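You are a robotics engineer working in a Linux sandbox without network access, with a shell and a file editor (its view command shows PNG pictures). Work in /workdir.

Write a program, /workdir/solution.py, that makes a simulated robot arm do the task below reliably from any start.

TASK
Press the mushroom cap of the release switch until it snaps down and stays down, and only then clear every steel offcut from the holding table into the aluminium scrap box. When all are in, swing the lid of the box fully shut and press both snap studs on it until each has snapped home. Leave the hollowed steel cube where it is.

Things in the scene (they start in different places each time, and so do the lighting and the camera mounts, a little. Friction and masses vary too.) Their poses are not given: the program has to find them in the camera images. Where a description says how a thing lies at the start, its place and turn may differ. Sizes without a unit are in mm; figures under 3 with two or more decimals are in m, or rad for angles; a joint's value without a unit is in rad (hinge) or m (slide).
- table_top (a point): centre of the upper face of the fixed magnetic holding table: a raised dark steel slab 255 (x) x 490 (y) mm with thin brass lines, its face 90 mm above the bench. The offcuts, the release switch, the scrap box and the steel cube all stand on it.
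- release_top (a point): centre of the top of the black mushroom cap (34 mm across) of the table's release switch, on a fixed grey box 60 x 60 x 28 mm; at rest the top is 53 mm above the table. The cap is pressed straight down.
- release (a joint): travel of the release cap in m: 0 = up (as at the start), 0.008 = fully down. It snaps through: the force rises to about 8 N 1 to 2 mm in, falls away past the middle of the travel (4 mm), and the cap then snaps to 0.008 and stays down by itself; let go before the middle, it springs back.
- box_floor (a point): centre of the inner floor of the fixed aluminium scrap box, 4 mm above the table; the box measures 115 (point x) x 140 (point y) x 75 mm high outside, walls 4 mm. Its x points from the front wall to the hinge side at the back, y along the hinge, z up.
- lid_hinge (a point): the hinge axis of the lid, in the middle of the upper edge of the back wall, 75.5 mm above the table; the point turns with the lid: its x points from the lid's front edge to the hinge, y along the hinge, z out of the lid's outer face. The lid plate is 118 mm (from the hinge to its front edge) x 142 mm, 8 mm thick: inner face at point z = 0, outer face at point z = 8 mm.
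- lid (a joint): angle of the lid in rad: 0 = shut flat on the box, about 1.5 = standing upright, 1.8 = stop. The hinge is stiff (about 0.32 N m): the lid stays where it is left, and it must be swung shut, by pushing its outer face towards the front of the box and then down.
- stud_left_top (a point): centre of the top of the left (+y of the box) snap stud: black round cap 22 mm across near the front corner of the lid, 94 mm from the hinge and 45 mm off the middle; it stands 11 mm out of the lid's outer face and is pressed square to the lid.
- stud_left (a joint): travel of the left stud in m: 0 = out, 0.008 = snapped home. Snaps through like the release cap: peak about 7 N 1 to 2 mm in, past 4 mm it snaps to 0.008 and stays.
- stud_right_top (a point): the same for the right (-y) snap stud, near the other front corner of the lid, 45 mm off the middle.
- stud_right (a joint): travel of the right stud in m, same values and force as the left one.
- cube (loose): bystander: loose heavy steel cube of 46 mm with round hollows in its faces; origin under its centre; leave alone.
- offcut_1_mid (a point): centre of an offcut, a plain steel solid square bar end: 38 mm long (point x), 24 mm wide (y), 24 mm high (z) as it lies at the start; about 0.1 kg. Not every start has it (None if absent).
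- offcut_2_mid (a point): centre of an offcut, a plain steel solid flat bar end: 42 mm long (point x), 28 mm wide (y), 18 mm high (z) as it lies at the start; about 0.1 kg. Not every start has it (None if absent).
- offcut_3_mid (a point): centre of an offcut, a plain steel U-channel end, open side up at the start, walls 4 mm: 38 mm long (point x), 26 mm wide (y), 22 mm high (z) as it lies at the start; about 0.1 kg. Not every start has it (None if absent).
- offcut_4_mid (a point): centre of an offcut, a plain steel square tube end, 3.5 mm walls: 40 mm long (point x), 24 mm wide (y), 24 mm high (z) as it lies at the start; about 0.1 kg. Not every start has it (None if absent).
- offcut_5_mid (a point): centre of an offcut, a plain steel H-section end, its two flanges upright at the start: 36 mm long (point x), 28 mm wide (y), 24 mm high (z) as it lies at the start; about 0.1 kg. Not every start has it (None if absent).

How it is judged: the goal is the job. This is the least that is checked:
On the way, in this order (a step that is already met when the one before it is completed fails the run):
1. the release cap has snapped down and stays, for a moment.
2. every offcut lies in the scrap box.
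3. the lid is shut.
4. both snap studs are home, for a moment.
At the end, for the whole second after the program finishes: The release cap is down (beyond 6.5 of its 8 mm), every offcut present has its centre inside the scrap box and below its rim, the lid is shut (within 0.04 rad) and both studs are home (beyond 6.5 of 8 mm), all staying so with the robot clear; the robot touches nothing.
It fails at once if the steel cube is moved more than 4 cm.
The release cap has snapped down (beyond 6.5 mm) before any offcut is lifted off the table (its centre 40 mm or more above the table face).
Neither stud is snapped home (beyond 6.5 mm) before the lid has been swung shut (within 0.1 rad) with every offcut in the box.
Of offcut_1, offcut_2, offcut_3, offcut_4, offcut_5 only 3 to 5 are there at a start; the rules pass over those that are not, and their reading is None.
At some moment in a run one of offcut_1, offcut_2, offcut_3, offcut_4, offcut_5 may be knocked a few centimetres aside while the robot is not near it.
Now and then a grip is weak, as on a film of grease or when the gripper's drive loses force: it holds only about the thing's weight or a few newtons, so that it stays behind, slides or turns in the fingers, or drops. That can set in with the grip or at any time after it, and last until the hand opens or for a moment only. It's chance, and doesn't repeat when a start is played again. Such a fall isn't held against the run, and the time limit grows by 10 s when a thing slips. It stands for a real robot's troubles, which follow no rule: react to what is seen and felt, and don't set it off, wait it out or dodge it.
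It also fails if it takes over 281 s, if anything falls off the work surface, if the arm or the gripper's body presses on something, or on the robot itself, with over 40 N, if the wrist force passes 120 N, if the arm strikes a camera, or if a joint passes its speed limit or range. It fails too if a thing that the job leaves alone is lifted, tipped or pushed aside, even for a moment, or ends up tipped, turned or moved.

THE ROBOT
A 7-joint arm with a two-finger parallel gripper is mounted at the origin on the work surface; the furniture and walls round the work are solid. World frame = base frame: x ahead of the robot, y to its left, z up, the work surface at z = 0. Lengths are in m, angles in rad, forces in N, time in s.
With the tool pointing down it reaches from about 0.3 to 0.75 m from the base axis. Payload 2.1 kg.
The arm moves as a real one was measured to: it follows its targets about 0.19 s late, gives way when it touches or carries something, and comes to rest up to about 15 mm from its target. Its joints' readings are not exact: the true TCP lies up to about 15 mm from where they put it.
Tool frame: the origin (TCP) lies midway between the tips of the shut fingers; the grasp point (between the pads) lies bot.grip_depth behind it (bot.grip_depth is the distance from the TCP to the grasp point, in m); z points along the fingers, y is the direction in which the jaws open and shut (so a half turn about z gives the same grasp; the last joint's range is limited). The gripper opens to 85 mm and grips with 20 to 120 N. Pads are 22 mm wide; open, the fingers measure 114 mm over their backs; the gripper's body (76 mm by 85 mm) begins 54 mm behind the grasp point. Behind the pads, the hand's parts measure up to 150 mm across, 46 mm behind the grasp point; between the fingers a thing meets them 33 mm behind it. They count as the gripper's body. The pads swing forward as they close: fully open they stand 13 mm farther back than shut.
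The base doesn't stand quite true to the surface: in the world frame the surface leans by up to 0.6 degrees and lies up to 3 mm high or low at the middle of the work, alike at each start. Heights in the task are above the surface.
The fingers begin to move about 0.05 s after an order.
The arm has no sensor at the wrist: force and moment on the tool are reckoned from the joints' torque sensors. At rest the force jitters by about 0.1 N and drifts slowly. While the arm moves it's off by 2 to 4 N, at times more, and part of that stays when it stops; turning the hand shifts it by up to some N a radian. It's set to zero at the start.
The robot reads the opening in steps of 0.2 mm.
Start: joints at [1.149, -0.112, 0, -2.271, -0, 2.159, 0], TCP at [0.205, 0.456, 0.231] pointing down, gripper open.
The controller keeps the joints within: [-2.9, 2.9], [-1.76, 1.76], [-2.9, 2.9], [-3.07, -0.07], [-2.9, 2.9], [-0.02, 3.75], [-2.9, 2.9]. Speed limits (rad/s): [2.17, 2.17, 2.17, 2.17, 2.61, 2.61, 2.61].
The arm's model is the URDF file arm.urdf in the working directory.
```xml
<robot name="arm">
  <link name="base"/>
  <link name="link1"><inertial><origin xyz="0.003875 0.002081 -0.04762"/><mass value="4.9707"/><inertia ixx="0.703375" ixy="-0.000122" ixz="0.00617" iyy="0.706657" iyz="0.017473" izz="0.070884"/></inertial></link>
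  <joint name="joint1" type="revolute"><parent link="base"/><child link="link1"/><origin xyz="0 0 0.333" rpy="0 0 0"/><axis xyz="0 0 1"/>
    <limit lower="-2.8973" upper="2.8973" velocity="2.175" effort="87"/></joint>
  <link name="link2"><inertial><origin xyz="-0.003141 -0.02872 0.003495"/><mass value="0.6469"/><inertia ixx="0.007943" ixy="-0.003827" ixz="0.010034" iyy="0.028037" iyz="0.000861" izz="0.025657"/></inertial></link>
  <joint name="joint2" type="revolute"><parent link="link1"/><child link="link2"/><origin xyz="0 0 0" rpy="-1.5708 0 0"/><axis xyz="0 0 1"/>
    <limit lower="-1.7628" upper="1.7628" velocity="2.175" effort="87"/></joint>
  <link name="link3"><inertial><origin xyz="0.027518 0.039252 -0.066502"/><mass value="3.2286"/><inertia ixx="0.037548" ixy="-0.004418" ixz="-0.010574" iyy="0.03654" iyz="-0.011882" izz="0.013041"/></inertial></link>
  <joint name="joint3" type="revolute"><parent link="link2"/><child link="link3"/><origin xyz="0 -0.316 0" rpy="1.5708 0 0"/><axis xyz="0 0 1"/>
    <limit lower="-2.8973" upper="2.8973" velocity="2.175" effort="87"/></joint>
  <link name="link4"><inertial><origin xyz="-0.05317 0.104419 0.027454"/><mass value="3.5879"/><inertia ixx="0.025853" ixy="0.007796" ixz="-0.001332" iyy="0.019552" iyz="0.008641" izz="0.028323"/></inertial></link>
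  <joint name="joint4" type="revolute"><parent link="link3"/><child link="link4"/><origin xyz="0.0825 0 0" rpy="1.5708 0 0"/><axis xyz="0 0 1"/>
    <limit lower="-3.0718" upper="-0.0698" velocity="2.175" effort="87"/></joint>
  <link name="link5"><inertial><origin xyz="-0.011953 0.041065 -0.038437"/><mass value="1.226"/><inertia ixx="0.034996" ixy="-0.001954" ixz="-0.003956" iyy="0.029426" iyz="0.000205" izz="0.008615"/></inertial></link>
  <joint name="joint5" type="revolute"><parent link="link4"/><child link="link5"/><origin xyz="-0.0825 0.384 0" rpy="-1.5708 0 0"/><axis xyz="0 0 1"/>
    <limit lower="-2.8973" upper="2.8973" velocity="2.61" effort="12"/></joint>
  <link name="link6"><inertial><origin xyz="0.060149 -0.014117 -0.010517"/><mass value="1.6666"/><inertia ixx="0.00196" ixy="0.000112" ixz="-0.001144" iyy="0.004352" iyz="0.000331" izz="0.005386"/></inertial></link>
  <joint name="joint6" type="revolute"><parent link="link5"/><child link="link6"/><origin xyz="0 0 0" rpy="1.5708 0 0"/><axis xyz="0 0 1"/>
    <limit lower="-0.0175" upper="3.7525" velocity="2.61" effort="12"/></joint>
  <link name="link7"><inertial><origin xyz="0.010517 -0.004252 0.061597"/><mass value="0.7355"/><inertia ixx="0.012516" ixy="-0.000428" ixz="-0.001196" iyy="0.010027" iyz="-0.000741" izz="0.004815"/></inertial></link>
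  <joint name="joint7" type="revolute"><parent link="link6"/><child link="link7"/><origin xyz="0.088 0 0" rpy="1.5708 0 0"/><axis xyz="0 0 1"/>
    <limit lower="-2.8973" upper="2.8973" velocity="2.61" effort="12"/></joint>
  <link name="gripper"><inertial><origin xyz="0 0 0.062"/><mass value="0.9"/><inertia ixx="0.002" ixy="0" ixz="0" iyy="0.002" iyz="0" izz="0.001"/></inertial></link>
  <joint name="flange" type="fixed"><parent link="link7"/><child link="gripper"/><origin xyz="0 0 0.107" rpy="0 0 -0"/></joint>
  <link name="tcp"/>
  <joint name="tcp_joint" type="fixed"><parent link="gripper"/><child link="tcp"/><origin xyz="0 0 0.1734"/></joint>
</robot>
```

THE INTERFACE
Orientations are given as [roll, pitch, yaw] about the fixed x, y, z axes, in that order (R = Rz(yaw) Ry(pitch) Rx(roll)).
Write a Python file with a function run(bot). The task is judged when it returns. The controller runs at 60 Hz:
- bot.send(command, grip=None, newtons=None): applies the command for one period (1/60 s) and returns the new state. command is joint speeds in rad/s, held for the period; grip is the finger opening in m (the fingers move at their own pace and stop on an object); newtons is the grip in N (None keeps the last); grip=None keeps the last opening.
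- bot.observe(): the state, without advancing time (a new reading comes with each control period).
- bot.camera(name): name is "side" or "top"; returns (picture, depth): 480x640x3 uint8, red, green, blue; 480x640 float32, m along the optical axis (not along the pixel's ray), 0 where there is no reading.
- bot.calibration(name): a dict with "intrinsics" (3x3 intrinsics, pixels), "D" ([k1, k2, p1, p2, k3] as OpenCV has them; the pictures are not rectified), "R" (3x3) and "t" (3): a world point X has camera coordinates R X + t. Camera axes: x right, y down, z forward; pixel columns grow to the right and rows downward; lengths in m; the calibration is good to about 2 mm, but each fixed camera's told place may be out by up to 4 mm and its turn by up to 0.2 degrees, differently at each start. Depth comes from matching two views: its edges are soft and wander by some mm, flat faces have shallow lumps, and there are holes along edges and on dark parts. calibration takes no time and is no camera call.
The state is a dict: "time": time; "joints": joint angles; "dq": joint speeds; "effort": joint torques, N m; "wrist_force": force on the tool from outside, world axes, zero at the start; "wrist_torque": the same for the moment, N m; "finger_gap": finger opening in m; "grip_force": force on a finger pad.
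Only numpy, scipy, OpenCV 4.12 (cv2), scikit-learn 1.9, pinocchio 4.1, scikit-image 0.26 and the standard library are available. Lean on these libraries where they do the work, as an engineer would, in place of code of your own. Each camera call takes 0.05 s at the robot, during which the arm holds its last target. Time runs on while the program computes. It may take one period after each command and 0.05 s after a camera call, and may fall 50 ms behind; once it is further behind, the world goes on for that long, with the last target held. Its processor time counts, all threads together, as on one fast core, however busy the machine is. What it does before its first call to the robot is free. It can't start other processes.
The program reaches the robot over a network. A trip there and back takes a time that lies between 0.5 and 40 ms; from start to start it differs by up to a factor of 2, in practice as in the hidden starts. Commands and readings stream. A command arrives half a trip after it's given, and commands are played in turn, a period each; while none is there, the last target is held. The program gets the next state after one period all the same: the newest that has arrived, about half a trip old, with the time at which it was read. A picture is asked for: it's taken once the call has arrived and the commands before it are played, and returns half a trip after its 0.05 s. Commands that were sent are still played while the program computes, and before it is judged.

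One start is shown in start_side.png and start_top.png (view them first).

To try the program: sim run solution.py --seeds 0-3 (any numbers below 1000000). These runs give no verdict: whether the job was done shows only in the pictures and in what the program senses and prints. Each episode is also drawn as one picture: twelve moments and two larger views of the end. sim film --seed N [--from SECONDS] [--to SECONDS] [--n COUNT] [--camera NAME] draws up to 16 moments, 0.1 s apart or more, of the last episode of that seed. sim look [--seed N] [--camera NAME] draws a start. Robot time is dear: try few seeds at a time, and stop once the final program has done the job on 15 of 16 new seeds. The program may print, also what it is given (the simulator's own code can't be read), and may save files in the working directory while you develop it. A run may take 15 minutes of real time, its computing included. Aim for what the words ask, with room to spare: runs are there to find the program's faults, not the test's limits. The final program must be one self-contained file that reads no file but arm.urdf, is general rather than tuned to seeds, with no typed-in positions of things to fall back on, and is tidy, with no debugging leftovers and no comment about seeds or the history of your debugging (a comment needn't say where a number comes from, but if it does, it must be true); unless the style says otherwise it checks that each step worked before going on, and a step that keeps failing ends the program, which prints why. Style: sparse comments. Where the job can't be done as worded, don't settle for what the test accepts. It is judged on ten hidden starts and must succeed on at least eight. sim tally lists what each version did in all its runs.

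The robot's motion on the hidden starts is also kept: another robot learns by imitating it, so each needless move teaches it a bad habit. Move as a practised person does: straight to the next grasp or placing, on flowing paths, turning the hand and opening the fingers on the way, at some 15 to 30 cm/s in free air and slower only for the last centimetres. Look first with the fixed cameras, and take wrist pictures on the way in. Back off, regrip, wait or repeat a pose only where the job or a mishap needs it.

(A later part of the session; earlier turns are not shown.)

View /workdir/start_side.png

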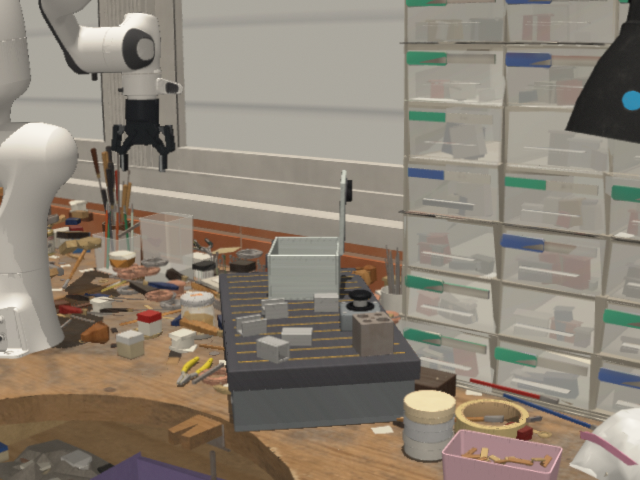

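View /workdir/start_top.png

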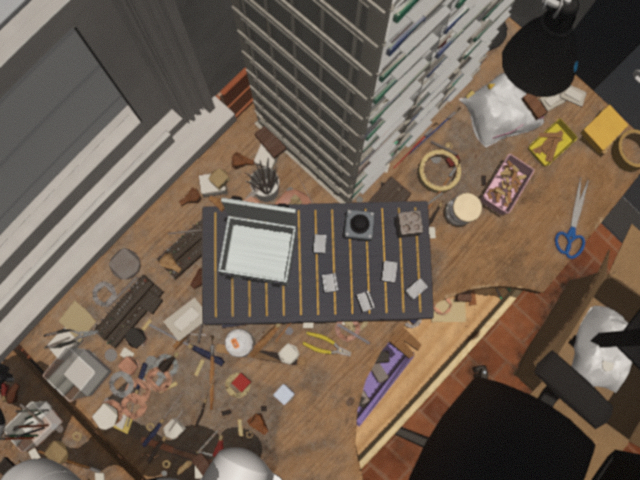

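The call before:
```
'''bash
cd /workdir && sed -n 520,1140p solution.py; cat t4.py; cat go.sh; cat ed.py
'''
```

```text
    finger = [(5, half + 6, tip + back, 6.5) for back in (6, 16, 26, 36)] + [(5, half + 7, tip + 48, 11)]
    finger += list(np.linspace((7, half + 21, tip + 55, 11), (11, 53 + half / 5, 95 + half / 3, 11), 4))
    rows = [(i * x, j * y, -back, r) for x, y, back, r in finger for i in (-1, 1) for j in (-1, 1)]
    rows += [(0, y, -92, 22) for y in (-20, 0, 20)] + [(0, 0, -back, 41) for back in (138, 160)]
    rows += [(0, 0, -back, 50) for back in (200, 230, 260, 290, 320)]
    rows += [(51 + d, 51 - d, -195, 18) for d in (-14, 0, 14)]
    if load is not None:
        rows += [(1000 * load[0] + x, 0, 1000 * load[1] - 12, 15) for x in (-9, 0, 9)]
    return np.array(rows) / 1000


def line(a, b):
    return np.linspace(a, b, max(3, int(np.linalg.norm((b - a)[:3]) / 0.002)))


def curve(a, b, out, back):
    """A Bezier arc that leaves pose a along `out` and comes into pose b from `back`."""
    t = np.linspace(0, 1, 100)[:, None]
    poses = a + (b - a) * t * t * (3 - 2 * t)
    poses[:, :3] += 3 * t * (1 - t) * ((1 - t) * out + t * back)
    return poses


def arc_length(path):
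    return np.r_[0, np.cumsum(np.linalg.norm(np.diff(path[:, :3], axis=0), axis=1))]


def arcs(a, b, out, back, detour):
    """(cost, arc) for arcs of many heights, plain or bulging early, midway or late; short and round ones first."""
    t = np.linspace(0, 1, 100)
    shapes = [t ** m * (1 - t) ** n for m, n in ((2, 2), (2, 6), (6, 2))]
    bulges = [0 * t] + [size * shape / shape.max() for size in (0.025, 0.05, 0.09) for shape in shapes]
    found = []
    for first, last in product((0.04, 0.075, 0.11, 0.16, 0.23, 0.32), repeat=2):
        plain = curve(a, b, first * out, last * back)
        for bulge in bulges:
            arc = plain + np.outer(bulge, [*detour, 0, 0, 0])
            found.append((20 * (arc_length(arc)[-1] + 0.003 / first + 0.003 / last + 0.3 * bulge.max()), arc))
    return sorted(found, key=lambda entry: entry[0])


def timed(path, joint_times, limit):
    """One pose per period, and the distance left at each.

    joint_times is the least time the joints need for each piece; limit(distance left) caps the speed.
    """
    steps = np.diff(path * [1, 1, 1, 0.15, 0.3, 0.3], axis=0)
    keep = np.linalg.norm(steps, axis=1) > 1e-6
    path, steps = path[np.r_[True, keep]], steps[keep]
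    if len(path) < 3:
        return path[-1:], np.zeros(1)
    ds = np.linalg.norm(steps, axis=1)
    left = arc_length(path[::-1])[::-1]
    bend = np.linalg.norm(np.diff(unit(steps), axis=0), axis=1) / np.maximum(ds[1:], 0.001)
    v = np.minimum(np.sqrt(1.3 * ACCELERATION / (bend + 1e-6)), (ds / (joint_times[keep] + 1e-9))[1:])
    v = np.minimum(np.r_[0, v, 0], np.minimum(CRUISE, limit(left)))
    for i in range(len(ds)):
        v[i + 1] = min(v[i + 1], np.sqrt(v[i] ** 2 + 2 * ACCELERATION * ds[i]))
    for i in reversed(range(len(ds))):
        v[i] = min(v[i], np.sqrt(v[i + 1] ** 2 + 2 * ACCELERATION * ds[i]))
    when = np.r_[0, np.cumsum(2 * ds / (v[1:] + v[:-1]))]
    ticks = np.arange(-5 * DT, when[-1] + 8 * DT, DT)
    samples = np.column_stack([np.interp(ticks, when, column) for column in (*path.T, left)])
    samples = gaussian_filter1d(samples, 2.8, axis=0, mode="nearest", radius=7)
    return samples[:, :-1], samples[:, -1]


def easing(speed, distance=0.0):
    return lambda left: speed + 4 * np.maximum(left - distance, 0)


class Arm:
    """Tracks hand poses, making up for the arm's lag and friction."""

    # The servo's model, fitted to recorded motion of the arm.
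    JOINT_STIFFNESS = np.array([41, 32, 50, 30, 34, 25, 10.4])
    JOINT_DAMPING = np.array([5.9, 7.5, 6.1, 6.8, 2.4, 2.4, 1.35])
    FLANGE_STIFFNESS, FLANGE_DAMPING = np.repeat([406, 18.3], 3), np.repeat([36, 2.4], 3)
    FRICTION = np.array([0.78, 1.0, 0.76, 0.95, 1.08, 0.71, 0.48])
    ROTOR_INERTIA = np.array([0.16, 0.17, 0.11, 0.12, 0.02, 0.02, 0.03])
    SAG = np.array([0.1, -0.98, 0, 0.68, 0, 0, 0])
    DELAY_PERIODS = 5

    GAIN, VERTICAL_STIFFNESS, TRIM_RATE = 1.4, 900.0, 1.0

    def __init__(self, bot, model, frame):
        self.bot, self.model, self.data = bot, model, model.createData()
        self.tcp, self.flange = model.getFrameId("tcp"), model.getFrameId("gripper")
        self.base = frame.inverse()
        self.state = bot.observe()
        self.wanted = np.array(self.state["joints"], float)
        self.target = self.wanted.copy()
        self.recent = deque([self.wanted] * (self.DELAY_PERIODS + 1), self.DELAY_PERIODS + 1)
        self.speed, self.heading, self.trim = np.zeros((3, 7))
        self.force, self.force_zero = np.zeros((2, 3))
        self.opening, self.first_touch = None, -np.inf
        # Errors of the joint readings and of the base's place, estimated from sightings of the hand.
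        self.errors = np.zeros(10)
        self.covariance = np.diag([0.007] * 4 + [0.011] * 3 + [0.004] * 3) ** 2

    @property
    def gap(self):
        return self.state["finger_gap"]

    @property
    def felt(self):
        return self.force - self.force_zero

    @property
    def actual(self):
        return self.kinematics(self.state["joints"])[0]

    @property
    def pose(self):
        tool = self.kinematics(self.wanted)[0]
        R = tool.rotation * [1, -1, -1]
        lean = pin.Quaternion.FromTwoVectors(UP, R[:, 2].copy()).matrix()
        turn = lean.T @ R
        return np.r_[tool.translation, np.arctan2(turn[1, 0], turn[0, 0]), pin.log3(lean)[:2]]

    def kinematics(self, joints):
        J = pin.computeFrameJacobian(self.model, self.data, joints + self.errors[:7], self.tcp, pin.LOCAL_WORLD_ALIGNED)
        tool = self.base * pin.updateFramePlacement(self.model, self.data, self.tcp)
        tool.translation += self.errors[7:]
        return tool, np.vstack([self.base.rotation @ J[:3], self.base.rotation @ J[3:]])

    def correct(self, sightings):
        """Kalman update; each sighting is (distance behind the TCP, direction, displacement, its spread)."""
        tool, J = self.kinematics(self.state["joints"])
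        self.covariance[7:, 7:] += np.eye(3) * 0.001 ** 2
        change = np.zeros(10)
        for back, direction, seen, spread in sightings:
            lever = -back * tool.rotation[:, 2]
            H = np.r_[direction @ J[:3] + np.cross(lever, direction) @ J[3:], direction]
            variance = H @ self.covariance @ H + spread ** 2
            surprise = seen - H @ change
            if surprise ** 2 < 16 * variance:
                gain = self.covariance @ H / variance
                change += gain * surprise
                self.covariance -= np.outer(gain, gain) * variance
        self.errors += change

    def can_turn_to(self, pose):
        x, y, _ = pose[:3] - self.base.translation
        return abs(np.arctan2(y, x) - pose[3]) < 2.5 and abs(pose[3]) < 2.8

    def solve(self, joints, pose):
        joints, R = joints.copy(), attitude(pose)
        for _ in range(2):
            tool, J = self.kinematics(joints)
            miss = np.r_[pose[:3] - tool.translation, pin.log3(R @ tool.rotation.T)]
            free = [0, 1, 3, 4, 5, 6]
            J = J[:, free]
            joints[free] += np.linalg.solve(J.T @ J + 1e-5 * np.eye(6), J.T @ miss)
        return np.clip(joints, self.model.lowerPositionLimit + 0.08, self.model.upperPositionLimit - 0.08)

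    def step(self, pose=None, feeling=False):
        wanted = self.wanted if pose is None else self.solve(self.wanted, pose)
        speed = (wanted - self.wanted) / DT
        acceleration = np.clip((speed - self.speed) / DT, -8, 8)
        self.heading += (np.sign(speed) - self.heading) * np.minimum(np.abs(speed) / 0.03, 0.7)
        behind = (self.recent[0] + self.recent[1]) / 2 - self.state["joints"]

        flange = pin.computeFrameJacobian(self.model, self.data, wanted, self.flange, pin.LOCAL_WORLD_ALIGNED)
        stiffness = np.diag(self.JOINT_STIFFNESS) + flange.T * self.FLANGE_STIFFNESS @ flange
        damping = np.diag(self.JOINT_DAMPING) + flange.T * self.FLANGE_DAMPING @ flange
        J = self.kinematics(wanted)[1]
        # A shortfall in height is answered by a purely vertical force, so pressing does not skid.
        sink = J[2] @ behind
        level = behind - np.linalg.pinv(J)[:, 2] * sink
        pull = self.GAIN * stiffness @ level + self.VERTICAL_STIFFNESS * sink * J[2]
        if np.linalg.norm(self.felt) < 3:
            trim = self.trim + DT * (self.TRIM_RATE * pull - 0.5 * self.trim)
            self.trim = np.clip(trim, -self.FRICTION, self.FRICTION)
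        inertial = pin.rnea(self.model, self.data, wanted, speed, acceleration) + self.ROTOR_INERTIA * acceleration
        inertial -= pin.computeGeneralizedGravity(self.model, self.data, wanted)
        torque = inertial + damping @ speed + self.FRICTION * self.heading + self.SAG + pull + self.trim
        target = wanted - behind + np.linalg.solve(stiffness, torque)
        target = np.clip(target, self.model.lowerPositionLimit + 0.02, self.model.upperPositionLimit - 0.02)
        fastest = 0.8 * self.model.velocityLimit
        command = np.clip((target - self.target) / DT, -fastest, fastest)
        self.target += command * DT
        self.wanted, self.speed = wanted, speed
        self.recent.append(wanted)
        self.state = self.bot.send(command, grip=self.opening, newtons=GRIP_FORCE)
        self.force += 0.5 * (self.state["wrist_force"] - self.force)
        if not feeling:
            self.force_zero += np.clip(0.08 * self.felt, -0.15, 0.15)

    def follow(self, path, limit, opening=None, open_after=0.0, feel_within=0.0, touch=8.0, lost=None):
        """Runs along a path and says how it ended: "there", "touched", "bumped" or "lost"."""
        joints = np.array(list(accumulate(path, self.solve, initial=self.wanted))[1:])
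        turns = np.abs(np.diff(joints, axis=0))
        if turns.max() > 0.2 or np.linalg.norm(self.kinematics(joints[-1])[0].translation - path[-1, :3]) > 0.002:
            raise Failure("the way ahead is out of the arm's reach")
        poses, left = timed(path, (turns / (0.55 * self.model.velocityLimit)).max(1), limit)
        self.first_touch = -np.inf
        preload = np.linalg.norm(self.felt)
        for i, pose in enumerate(poses):
            if opening is not None and left[0] - left[i] >= open_after:
                self.opening = opening
            feeling = left[i] < feel_within
            self.step(pose, feeling or (preload > 5 and i < 20))
            if feeling and self.felt[2] > 3.5:
                self.first_touch = max(self.first_touch, self.actual.translation[2])
            if feeling and self.felt[2] > touch:
                return self.yield_to_contact("touched")
            if np.linalg.norm(self.felt) > BUMP_FORCE + (preload if i < 20 else 0):
                return self.yield_to_contact("bumped")
            if lost and lost():
                for ahead in np.cumsum(np.linspace(1, 0, 14)):
                    self.step(np.array([np.interp(i + ahead, np.arange(len(poses)), c) for c in poses.T]))
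                return "lost"
        return "there"

    def yield_to_contact(self, outcome):
        self.wanted = np.array(self.state["joints"], float)
        self.recent.extend([self.wanted] * self.recent.maxlen)
        self.speed, self.heading, self.trim = np.zeros((3, 7))
        self.step(feeling=True)
        return outcome

    def wait(self, done, seconds):
        for _ in range(int(seconds / DT)):
            if done():
                return True
            self.step()
        return done()

    def settle(self):
        def still():
            tool, J = self.kinematics(self.state["joints"])
            return (np.linalg.norm(tool.translation - self.pose[:3]) < 0.002
                    and np.linalg.norm(J[:3] @ self.state["dq"]) < 0.008)
        self.wait(still, 0.4)

    def grip(self):
        self.opening = 0.0
        gaps = []

        def stopped():
            gaps.append(self.gap)
            return len(gaps) > 12 and gaps[-5] - gaps[-1] < 0.0005
        self.wait(stopped, 1.5)
        return self.gap


def sight_wrist_cap(camera, tool):
    """Where the dark cap on the wrist is seen, against where it should be."""
    centre = tool.translation - WRIST_CAP_BACK * tool.rotation[:, 2]
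    plane = tool.rotation[:, :2].T
    angles = np.linspace(0, 2 * np.pi, 48, endpoint=False)
    out = np.c_[np.cos(angles), np.sin(angles)] @ plane

    def contrast(shift):
        rim = centre + (shift @ plane)[..., None, :] + WRIST_CAP_RADIUS * out
        return np.arcsinh((camera.grey(rim + 0.0012 * out) - camera.grey(rim - 0.0012 * out)) / 15).mean(-1)

    grid = np.array(list(product(np.arange(-0.018, 0.0181, 0.0015), repeat=2)))
    shift = climb(contrast, grid[contrast(grid).argmax()], (0.001, 0.001))
    return [(WRIST_CAP_BACK, d, s, 0.001) for d, s in zip(plane, shift)] if contrast(shift) > 1.2 else []


def sight_gripper(camera, tool, shut):
    """Where the black gripper's flanks and upper edge are seen, against where they should be."""
    back = -tool.rotation[:, 2]
    right = unit(np.cross(tool.translation - camera.origin, back))
    near = np.cross(right, back)
    offsets = np.arange(-0.024, 0.024, 0.0004)
    sightings = []
    black = np.median(camera.grey(tool.translation + 0.15 * back + offsets[:, None] * right))

    def edge(values):
        """Index of the first step from black to bright."""
        bright = np.flatnonzero(values > black + 35)
        if not len(bright) or not 8 < bright[0] < len(values) - 10:
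            return np.nan
        rise = np.maximum(np.diff(values[bright[0] - 8:bright[0] + 10]), 0) ** 2
        return bright[0] - 7.5 + rise @ np.arange(len(rise)) / rise.sum()

    bands = [(0.148, 0.012, 0.015, (BODY_RADIUS - 0.002, BODY_RADIUS + 0.002), 0.0007)]
    if shut:
        bands.append((0.062, 0.012, 0.008, (0.013, 0.028), 0.0012))
    middle = 0.0
    for level, extent, inside, (least, most), spread in bands:
        axis = tool.translation + middle * right + np.linspace(level - extent, level + extent, 13)[:, None] * back
        reach = inside + np.arange(0, 0.045, 0.0004)
        flanks = [camera.grey(axis[:, None] + side * reach[:, None] * right) for side in (-1, 1)]
        halves = inside + 0.0004 * np.array([[edge(row) for row in flank] for flank in flanks])
        good = (halves.mean(0) > least) & (halves.mean(0) < most)
        if good.sum() < 5:
            break
        middle += np.median(halves[1, good] - halves[0, good]) / 2
        sightings.append((level, right, middle, spread))

    if sightings:
        angles = np.linspace(-0.8, -0.35, 7)[:, None]
        flange = tool.translation + FLANGE_BACK * back
        rim = flange + sightings[0][2] * right + FLANGE_RADIUS * (np.cos(angles) * near + np.sin(angles) * right)
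        tops = np.array([edge(column) for column in camera.grey(rim[:, None] + offsets[:, None] * back)])
        if np.isfinite(tops).sum() > 3:
            upward = unit(np.cross(right, flange - camera.origin))
            higher = offsets[0] + 0.0004 * np.nanmedian(tops)
< truncated lines 304-348 >
...vers(start[:3])
        lift = max(((BOX[2] + 0.005 if in_box else 0.022) - start[2]) / out[2], 0.008)
        if not in_box and start[2] > BOX[2] and scene.table.covers(start[:3], 0.08):
            out = unit((goal - start)[:3] + 0.1 * UP)
        a, b = moved(start, lift * out), moved(goal, lead_in)
        blocks = scene.fixtures() + [o for o in scene.offcuts if o is not target]
        spheres = hand_spheres(gap, load)

        t = np.linspace(0, 1, 100)[2::3]
        ends = self.clearance(np.array([a, b]), spheres, blocks) - 0.001
        room = np.minimum(TRANSIT_ROOM, np.minimum(ends[0] + 0.03 * t, ends[1] + 0.03 * (1 - t)))
        # Detours lead towards the robot if that will do, else upwards or away from the box.
        best = []
        for detour in ([-1, 0, 0], UP, [-0.8, -0.6 * np.sign(scene.box.centre[1]), 0]):
            options = ((cost, arc[2::3], spheres, blocks, arc) for cost, arc in arcs(a, b, out, unit(lead_in), detour))
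            best.append(self.choose(options, room))
            arc, _, lack = min(best, key=lambda entry: entry[1])
            if lack < 0.005:
                break
        if lack > TRANSIT_ROOM:
            raise Failure("no clear way for the hand")
        return np.vstack([line(start, a), arc, line(b, goal)]), lift

    def travel(self, goal, lead_in, gap):
        path, lift = self.route(goal, lead_in, gap)
        if self.arm.follow(path, easing(0.08), gap, lift) != "there":
            raise Failure("the hand met something on its way")
        self.arm.settle()

    def sight_hand(self):
        scene, arm = self.scene, self.arm
        scene.top.shoot()
        arm.step()
        scene.side.shoot()
        arm.correct(sight_wrist_cap(scene.top, arm.actual) + sight_gripper(scene.side, arm.actual, shut=True))

    def look(self, strays=False):
        self.scene.top.shoot()
        tool = self.arm.actual
        hand = [Block(tool.act(np.array([0, 0, -back])), tool.rotation, np.array(size))
                for back, size in ((0.025, (0.024, self.arm.gap + 0.03, 0.05)), (0.08, (0.04, 0.135, 0.07)))]
        self.scene.find_offcuts(hand, self.left, strays)

    def back_off(self, height):
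        arm = self.arm
        arm.follow(line(arm.pose, moved(arm.pose, height * UP)), easing(0.08))
        arm.settle()

    def press(self, contact, what):
        """Presses a snap button whose top the fingertips meet at the pose `contact`."""
        arm = self.arm
        hover, depth = moved(contact, 0.008 * UP), SNAP_TRAVEL + OVERTRAVEL
        for attempt in range(3):
            start = arm.pose
            way = [curve(start, hover, np.zeros(3), 0.003 * UP)]
            if start[2] < contact[2]:
                risen = moved(start, (contact[2] + 0.005 - start[2]) * UP)
                way = [line(start, risen), curve(risen, hover, 0.022 * UP, 0.018 * UP)]
            path = np.vstack(way + [line(hover, moved(contact, -depth * UP))])
            outcome = arm.follow(path, easing(0.03, depth + 0.002), feel_within=depth + 0.007, touch=PRESS_FORCE)
            bottom = arm.actual.translation[2]
            snapped = arm.first_touch - bottom > 0.65 * SNAP_TRAVEL
            off = abs(bottom - (contact[2] - SNAP_TRAVEL))
            if outcome == "touched" and (snapped and off < 0.005 or attempt and off < 0.002):
                return
            self.back_off(0.03)
            self.sight_hand()
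        raise Failure(f"the {what} does not snap down")

    def release_table(self):
        scene = self.scene
        blocks = [b for b in scene.fixtures() if b not in (scene.cap, scene.switch)]
        spheres = hand_spheres(0.0)
        options = []
        for yaw, pitch in product((0, -0.2), np.arange(0, 0.5, 0.05)):
            shift = rot_z(yaw) @ [-min(pitch / 0.1, 1) * 0.006, 0, 0]
            contact = hand_pose(np.r_[scene.cap.centre[:2], CAP_TOP] + shift, yaw, pitch)
            options.append((4 * pitch + abs(yaw), moved(contact, -SNAP_TRAVEL * UP)[None], spheres, blocks, contact))
        contact = self.choose(sorted(options, key=lambda o: o[0]), TRANSIT_ROOM + 0.012)[0]
        self.travel(moved(contact, 0.025 * UP), 0.01 * UP, 0.0)
        self.sight_hand()
        self.press(contact, "release cap")
        self.arm.correct([(0.0, UP, contact[2] - SNAP_TRAVEL - self.arm.actual.translation[2], 0.001)])

    def plan_grasp(self, offcut):
        blocks = self.scene.fixtures() + [o for o in self.scene.offcuts if o is not offcut]
        if offcut.bottom < -0.01:
            blocks.append(self.scene.table)
        ways = []
        pitches, rolls, slides = (0, 0.2, -0.2, 0.4, -0.4), (0, 0.15, -0.15, 0.3, -0.3), (0, 0.007, -0.007)
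        for quarter, pitch, roll, spare, slide in product(range(-3, 4), pitches, rolls, (0.026, 0.014), slides):
            yaw = wrap(offcut.yaw, np.pi) + quarter * np.pi / 2
            width = offcut.size[1 - quarter % 2]
            cost = (0.3 * abs(yaw - self.scene.box.yaw) + 2 * abs(pitch) + 8 * abs(roll) + 70 * (0.026 - spare)
                    + 100 * abs(slide) + 3 * (width > 0.033) - 0.6 * pitch * np.cos(yaw))
            ways.append((cost, yaw, pitch, roll, width + spare, slide))

        def options():
            for cost, yaw, pitch, roll, gap, slide in sorted(ways):
                rise = 0.004 + PAD / 2 * np.sin(abs(pitch)) + (gap / 2 + 0.004) * np.sin(abs(roll))
                tips = max(offcut.bottom + rise, offcut.top - 0.026)
                pose = hand_pose(offcut.centre + rot_z(yaw) @ [slide, 0, 0], yaw, pitch, roll)
                if self.arm.can_turn_to(pose):
                    back = backwards(pose)
                    pose = moved(pose, back * (tips - pose[2]) / back[2])
                    yield cost, np.array([pose, moved(pose, 0.03 * back)]), hand_spheres(gap), blocks, (pose, gap)

        return self.choose(options(), GRASP_ROOM)

    def next_grasp(self):
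        scene, here = self.scene, self.arm.pose[:3]
        plans = []
        pending = [o for o in scene.offcuts if abs(o.bottom) > 0.01] or scene.offcuts  # strays come first
        for offcut in sorted(pending, key=lambda o: (o not in scene.in_view, np.linalg.norm(o.centre - here))):
            (pose, gap), cost, lack = self.plan_grasp(offcut)
            plans.append((cost, lack, offcut, pose, gap))
            if cost < 1.0:
                break
        _, lack, *plan = min(plans, key=lambda entry: entry[0])
        if lack > GRASP_ROOM + 0.003:
            raise Failure("no room for the fingers round any offcut")
        return plan

    def plan_release(self, width, load):
        scene = self.scene
        x, y, lowest = SLOTS[min(self.placed + self.vanished, len(SLOTS) - 1)]
        spheres, blocks = hand_spheres(width + LET_GO, load), scene.fixtures()
        rises, leans = np.arange(0, 0.05, 0.006), (0, 0.12, 0.24)
        ways = sorted((100 * rise + pitch + abs(roll) + 6 * (1 - spread), rise, pitch, roll * np.sign(y), spread)
                      for rise, pitch, roll, spread in product(rises, (*leans, 0.36), leans, (1, 0.8, 0.5)))

        def options():
            for cost, rise, pitch, roll, spread in ways:
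                tips = scene.in_box(x - load[0], spread * y, lowest + load[1] + rise)
                pose = hand_pose(tips, scene.box.yaw, pitch, roll)
                way_in = np.array([moved(pose, d * backwards(pose)) for d in (0, 0.015, 0.03, 0.045)])
                yield cost, way_in, spheres, blocks, pose

        return self.choose(options(), 0.007)[0]

    def pick(self, offcut, pose, gap):
        arm = self.arm
        lead = offcut.top + 0.008 - pose[2]
        path, lift = self.route(pose, lead * backwards(pose), gap, target=offcut)
        outcome = arm.follow(path, easing(0.03), gap, lift, feel_within=lead + 0.005)
        if outcome != "there" and np.linalg.norm(arm.actual.translation - pose[:3]) > 0.006:
            return False
        arm.settle()
        if arm.grip() > 0.012:
            return True
        self.let_go(gap)
        return False

    def let_go(self, gap):
        self.arm.opening = gap
        if not self.arm.wait(lambda: self.arm.gap > gap - 0.004, 2.0):
            raise Failure("the fingers do not open")

    def place(self, offcut):
        arm = self.arm
        tool, width = arm.actual, arm.gap
        load = tool.actInv(offcut.centre)[0], np.clip(tool.translation[2] - offcut.bottom, 0.004, 0.018)
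        pose = self.plan_release(width, load)
        lead = max(BOX[2] + 0.006 + load[1] - pose[2], 0.01)
        path, _ = self.route(pose, lead * backwards(pose), width, load, offcut)
        outcome = arm.follow(path, easing(0.05), feel_within=lead, lost=lambda: arm.gap < 0.012)
        tips = arm.actual.translation
        if outcome == "lost":
            return False
        self.let_go(arm.gap + LET_GO)
        return self.scene.box.covers(tips, -0.015) and tips[2] < BOX[2] - 0.015

    def step_aside(self, distance):
        """Takes the hand towards the box's end of the table to uncover it."""
        scene, start = self.scene, self.arm.pose
        end = np.sign(scene.box.centre[1])
        y = end * min(end * start[1] + distance, TABLE[1] / 2 + 0.04)
        goal = hand_pose([min(start[0], scene.box.centre[0] - 0.06), y, 0.13], 0.0)
        way = (start - goal)[:3] * [1, 1, 0]
        if np.linalg.norm(way) > 0.01:
            self.travel(goal, 0.002 * unit(way), 0.04)

    def recount(self):
        """With the whole table in view, an offcut that is nowhere to be seen is taken to be in the box."""
        self.step_aside(TABLE[1] + 0.1)
        self.look(strays=True)
        self.vanished += max(self.left - len(self.scene.offcuts), 0)
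        self.left = len(self.scene.offcuts)

    def clear_table(self):
        scene = self.scene
        self.look()
        self.clear_known_offcuts()
        scene.side.shoot()
        suspect = scene.glimpsed_behind_lid or scene.bulk_behind_lid() > 20
        if self.placed < (MOST_OFFCUTS if suspect else FEWEST_OFFCUTS):
            self.tip_lid_forward()
            self.recount()
            self.clear_known_offcuts()
        if self.placed + self.vanished < FEWEST_OFFCUTS:
            raise Failure("too few offcuts were found")

    def clear_known_offcuts(self):
        scene, mishaps = self.scene, 0
        while scene.offcuts or self.left > 0:
            if not scene.offcuts:
                self.recount()
                continue
            offcut, pose, gap = self.next_grasp()
            delivered = self.pick(offcut, pose, gap) and self.place(offcut)
            scene.offcuts.remove(offcut)
            if delivered:
                self.left, self.placed, mishaps = self.left - 1, self.placed + 1, 0
                self.look()
                continue
            mishaps += 1
            self.step_aside(0.18)
            self.look()
            if mishaps == 6:
                raise Failure("an offcut keeps escaping the fingers")
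            if len(scene.offcuts) < self.left:
                self.recount()

    def pushing_lid(self, angle):
        scene = self.scene
        return hand_pose(scene.on_lid(angle, STUD_REACH, 0, LID[2]) + PAD / 2 * scene.box.R[:, 0], scene.box.yaw)

    def swing_lid(self, angle, press_on):
        """Reaches over the lid, pushes it to the angle, and then aims press_on further down."""
        scene = self.scene
        edge = scene.on_lid(scene.lid_angle, LID[0], 0, LID[2])
        behind = hand_pose(edge + (PAD / 2 + 0.024) * scene.box.R[:, 0] + 0.004 * UP, scene.box.yaw)
        way, lift = self.route(behind, 0.002 * UP, 0.0)
        swing = np.array([self.pushing_lid(a) for a in np.linspace(scene.lid_angle - 0.05, angle, 80)])
        path = np.vstack([way, curve(behind, swing[0], -0.018 * UP, 0.02 * unit(swing[0] - swing[1])[:3]), swing,
                          line(swing[-1], moved(swing[-1], -press_on * UP))])
        pushed = arc_length(swing)[-1] + press_on + 0.015

        def limit(left):
            return np.minimum(easing(0.03, press_on + 0.003)(left), easing(0.13, pushed)(left))

        return self.arm.follow(path, limit, 0.0, lift, feel_within=pushed, touch=LID_FORCE)

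    def tip_lid_forward(self):
        """Opens the table behind the lid to the top camera and the hand; the box can still be filled."""
        if self.swing_lid(TIPPED_LID, 0.0) != "there":
            raise Failure("the lid does not swing")
        self.scene.set_lid(TIPPED_LID)

    def shut_lid(self):
        arm, last = self.arm, self.pushing_lid(0.0)
        outcome = self.swing_lid(0.0, OVERTRAVEL)
        for attempt in range(3):
            if attempt:
                self.back_off(0.02)
                self.sight_hand()
                path = line(arm.pose, moved(last, -OVERTRAVEL * UP))
                outcome = arm.follow(path, easing(0.04, 1.0), feel_within=1.0, touch=2 * LID_FORCE)
            ajar = arm.actual.translation[2] - last[2]
            if outcome == "touched" and abs(ajar) < 0.003:
                return
        self.back_off(0.03)
        raise Failure(f"the lid does not shut: the fingers stop {ajar * 1000:.0f} mm above its place")

    def snap_studs(self):
        scene = self.scene
        for side, name in ((1, "left stud"), (-1, "right stud")):
            top = scene.on_lid(0.0, STUD_REACH, side * STUD_SIDE, LID[2] + STUD_HEIGHT)
            self.press(hand_pose(top, scene.box.yaw), name)


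def run(bot):
    cv2.setNumThreads(1)
    model = pin.buildModelFromUrdf("arm.urdf")
import pickle,sys,time
from solution import *
from t1 import draw
M=pin.buildModelFromUrdf('arm.urdf')
class B:
    def __init__(s,d): s.d=d;s.c={'top':d['shots'][0],'side':d['shots'][1]}
    def calibration(s,n): return s.d[n+'_cal']
    def camera(s,n): return s.c[n][2]
    def observe(s): return s.c['top'][1]
for s in map(int,sys.argv[1:]):
    d=pickle.load(open(f'data/r{s}.pkl','rb'));b=B(d);j=Job(b,M);sc=j.scene;ref=list(sc.offcuts)
    print(s,[(o.size*1e3).round().astype(int).tolist() for o in ref])
    for sh in [x for x in d['shots'] if x[0]=='top'][1:-1]:
        b.c['top']=sh;j.arm.state=sh[1];j.left=0;j.look();keep=sc.offcuts;m=f'{len(sc.in_view)}/{len(keep)} kept {sum(o in ref for o in keep)}'
        sc.offcuts=[];j.left=9;j.look();o=[]
        for n in sc.offcuts:
            r=min(ref,key=lambda r:np.linalg.norm(r.centre-n.centre));o.append('%.0fmm %.0fd %.0fx%.0f %.2f'%(np.linalg.norm((r.centre-n.centre)[:2])*1e3,np.degrees(wrap(r.yaw-n.yaw,np.pi)),*n.size[:2]*1e3,sc.edge_share(*r.outline(10),.0025)))
        print('   ',m,o);sc.offcuts=keep
cat solution.py dbg_tail.py $2 > dbg.py; sim run dbg.py --seeds $1 > run.log
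python3 - <<'P'
import re,os
for s,k in re.findall(r'seed (\d+):.*?KEY (\d+)',open('run.log').read(),re.S): os.rename(f'data/r_{k}.pkl',f'data/r{s}.pkl')
P
cat run.log >> all.log
def sub(f,*pairs):
    s=open(f).read()
    for a,b in zip(pairs[::2],pairs[1::2]):
        assert s.count(a)==1,(s.count(a),a)
        s=s.replace(a,b)
    open(f,'w').write(s)
```

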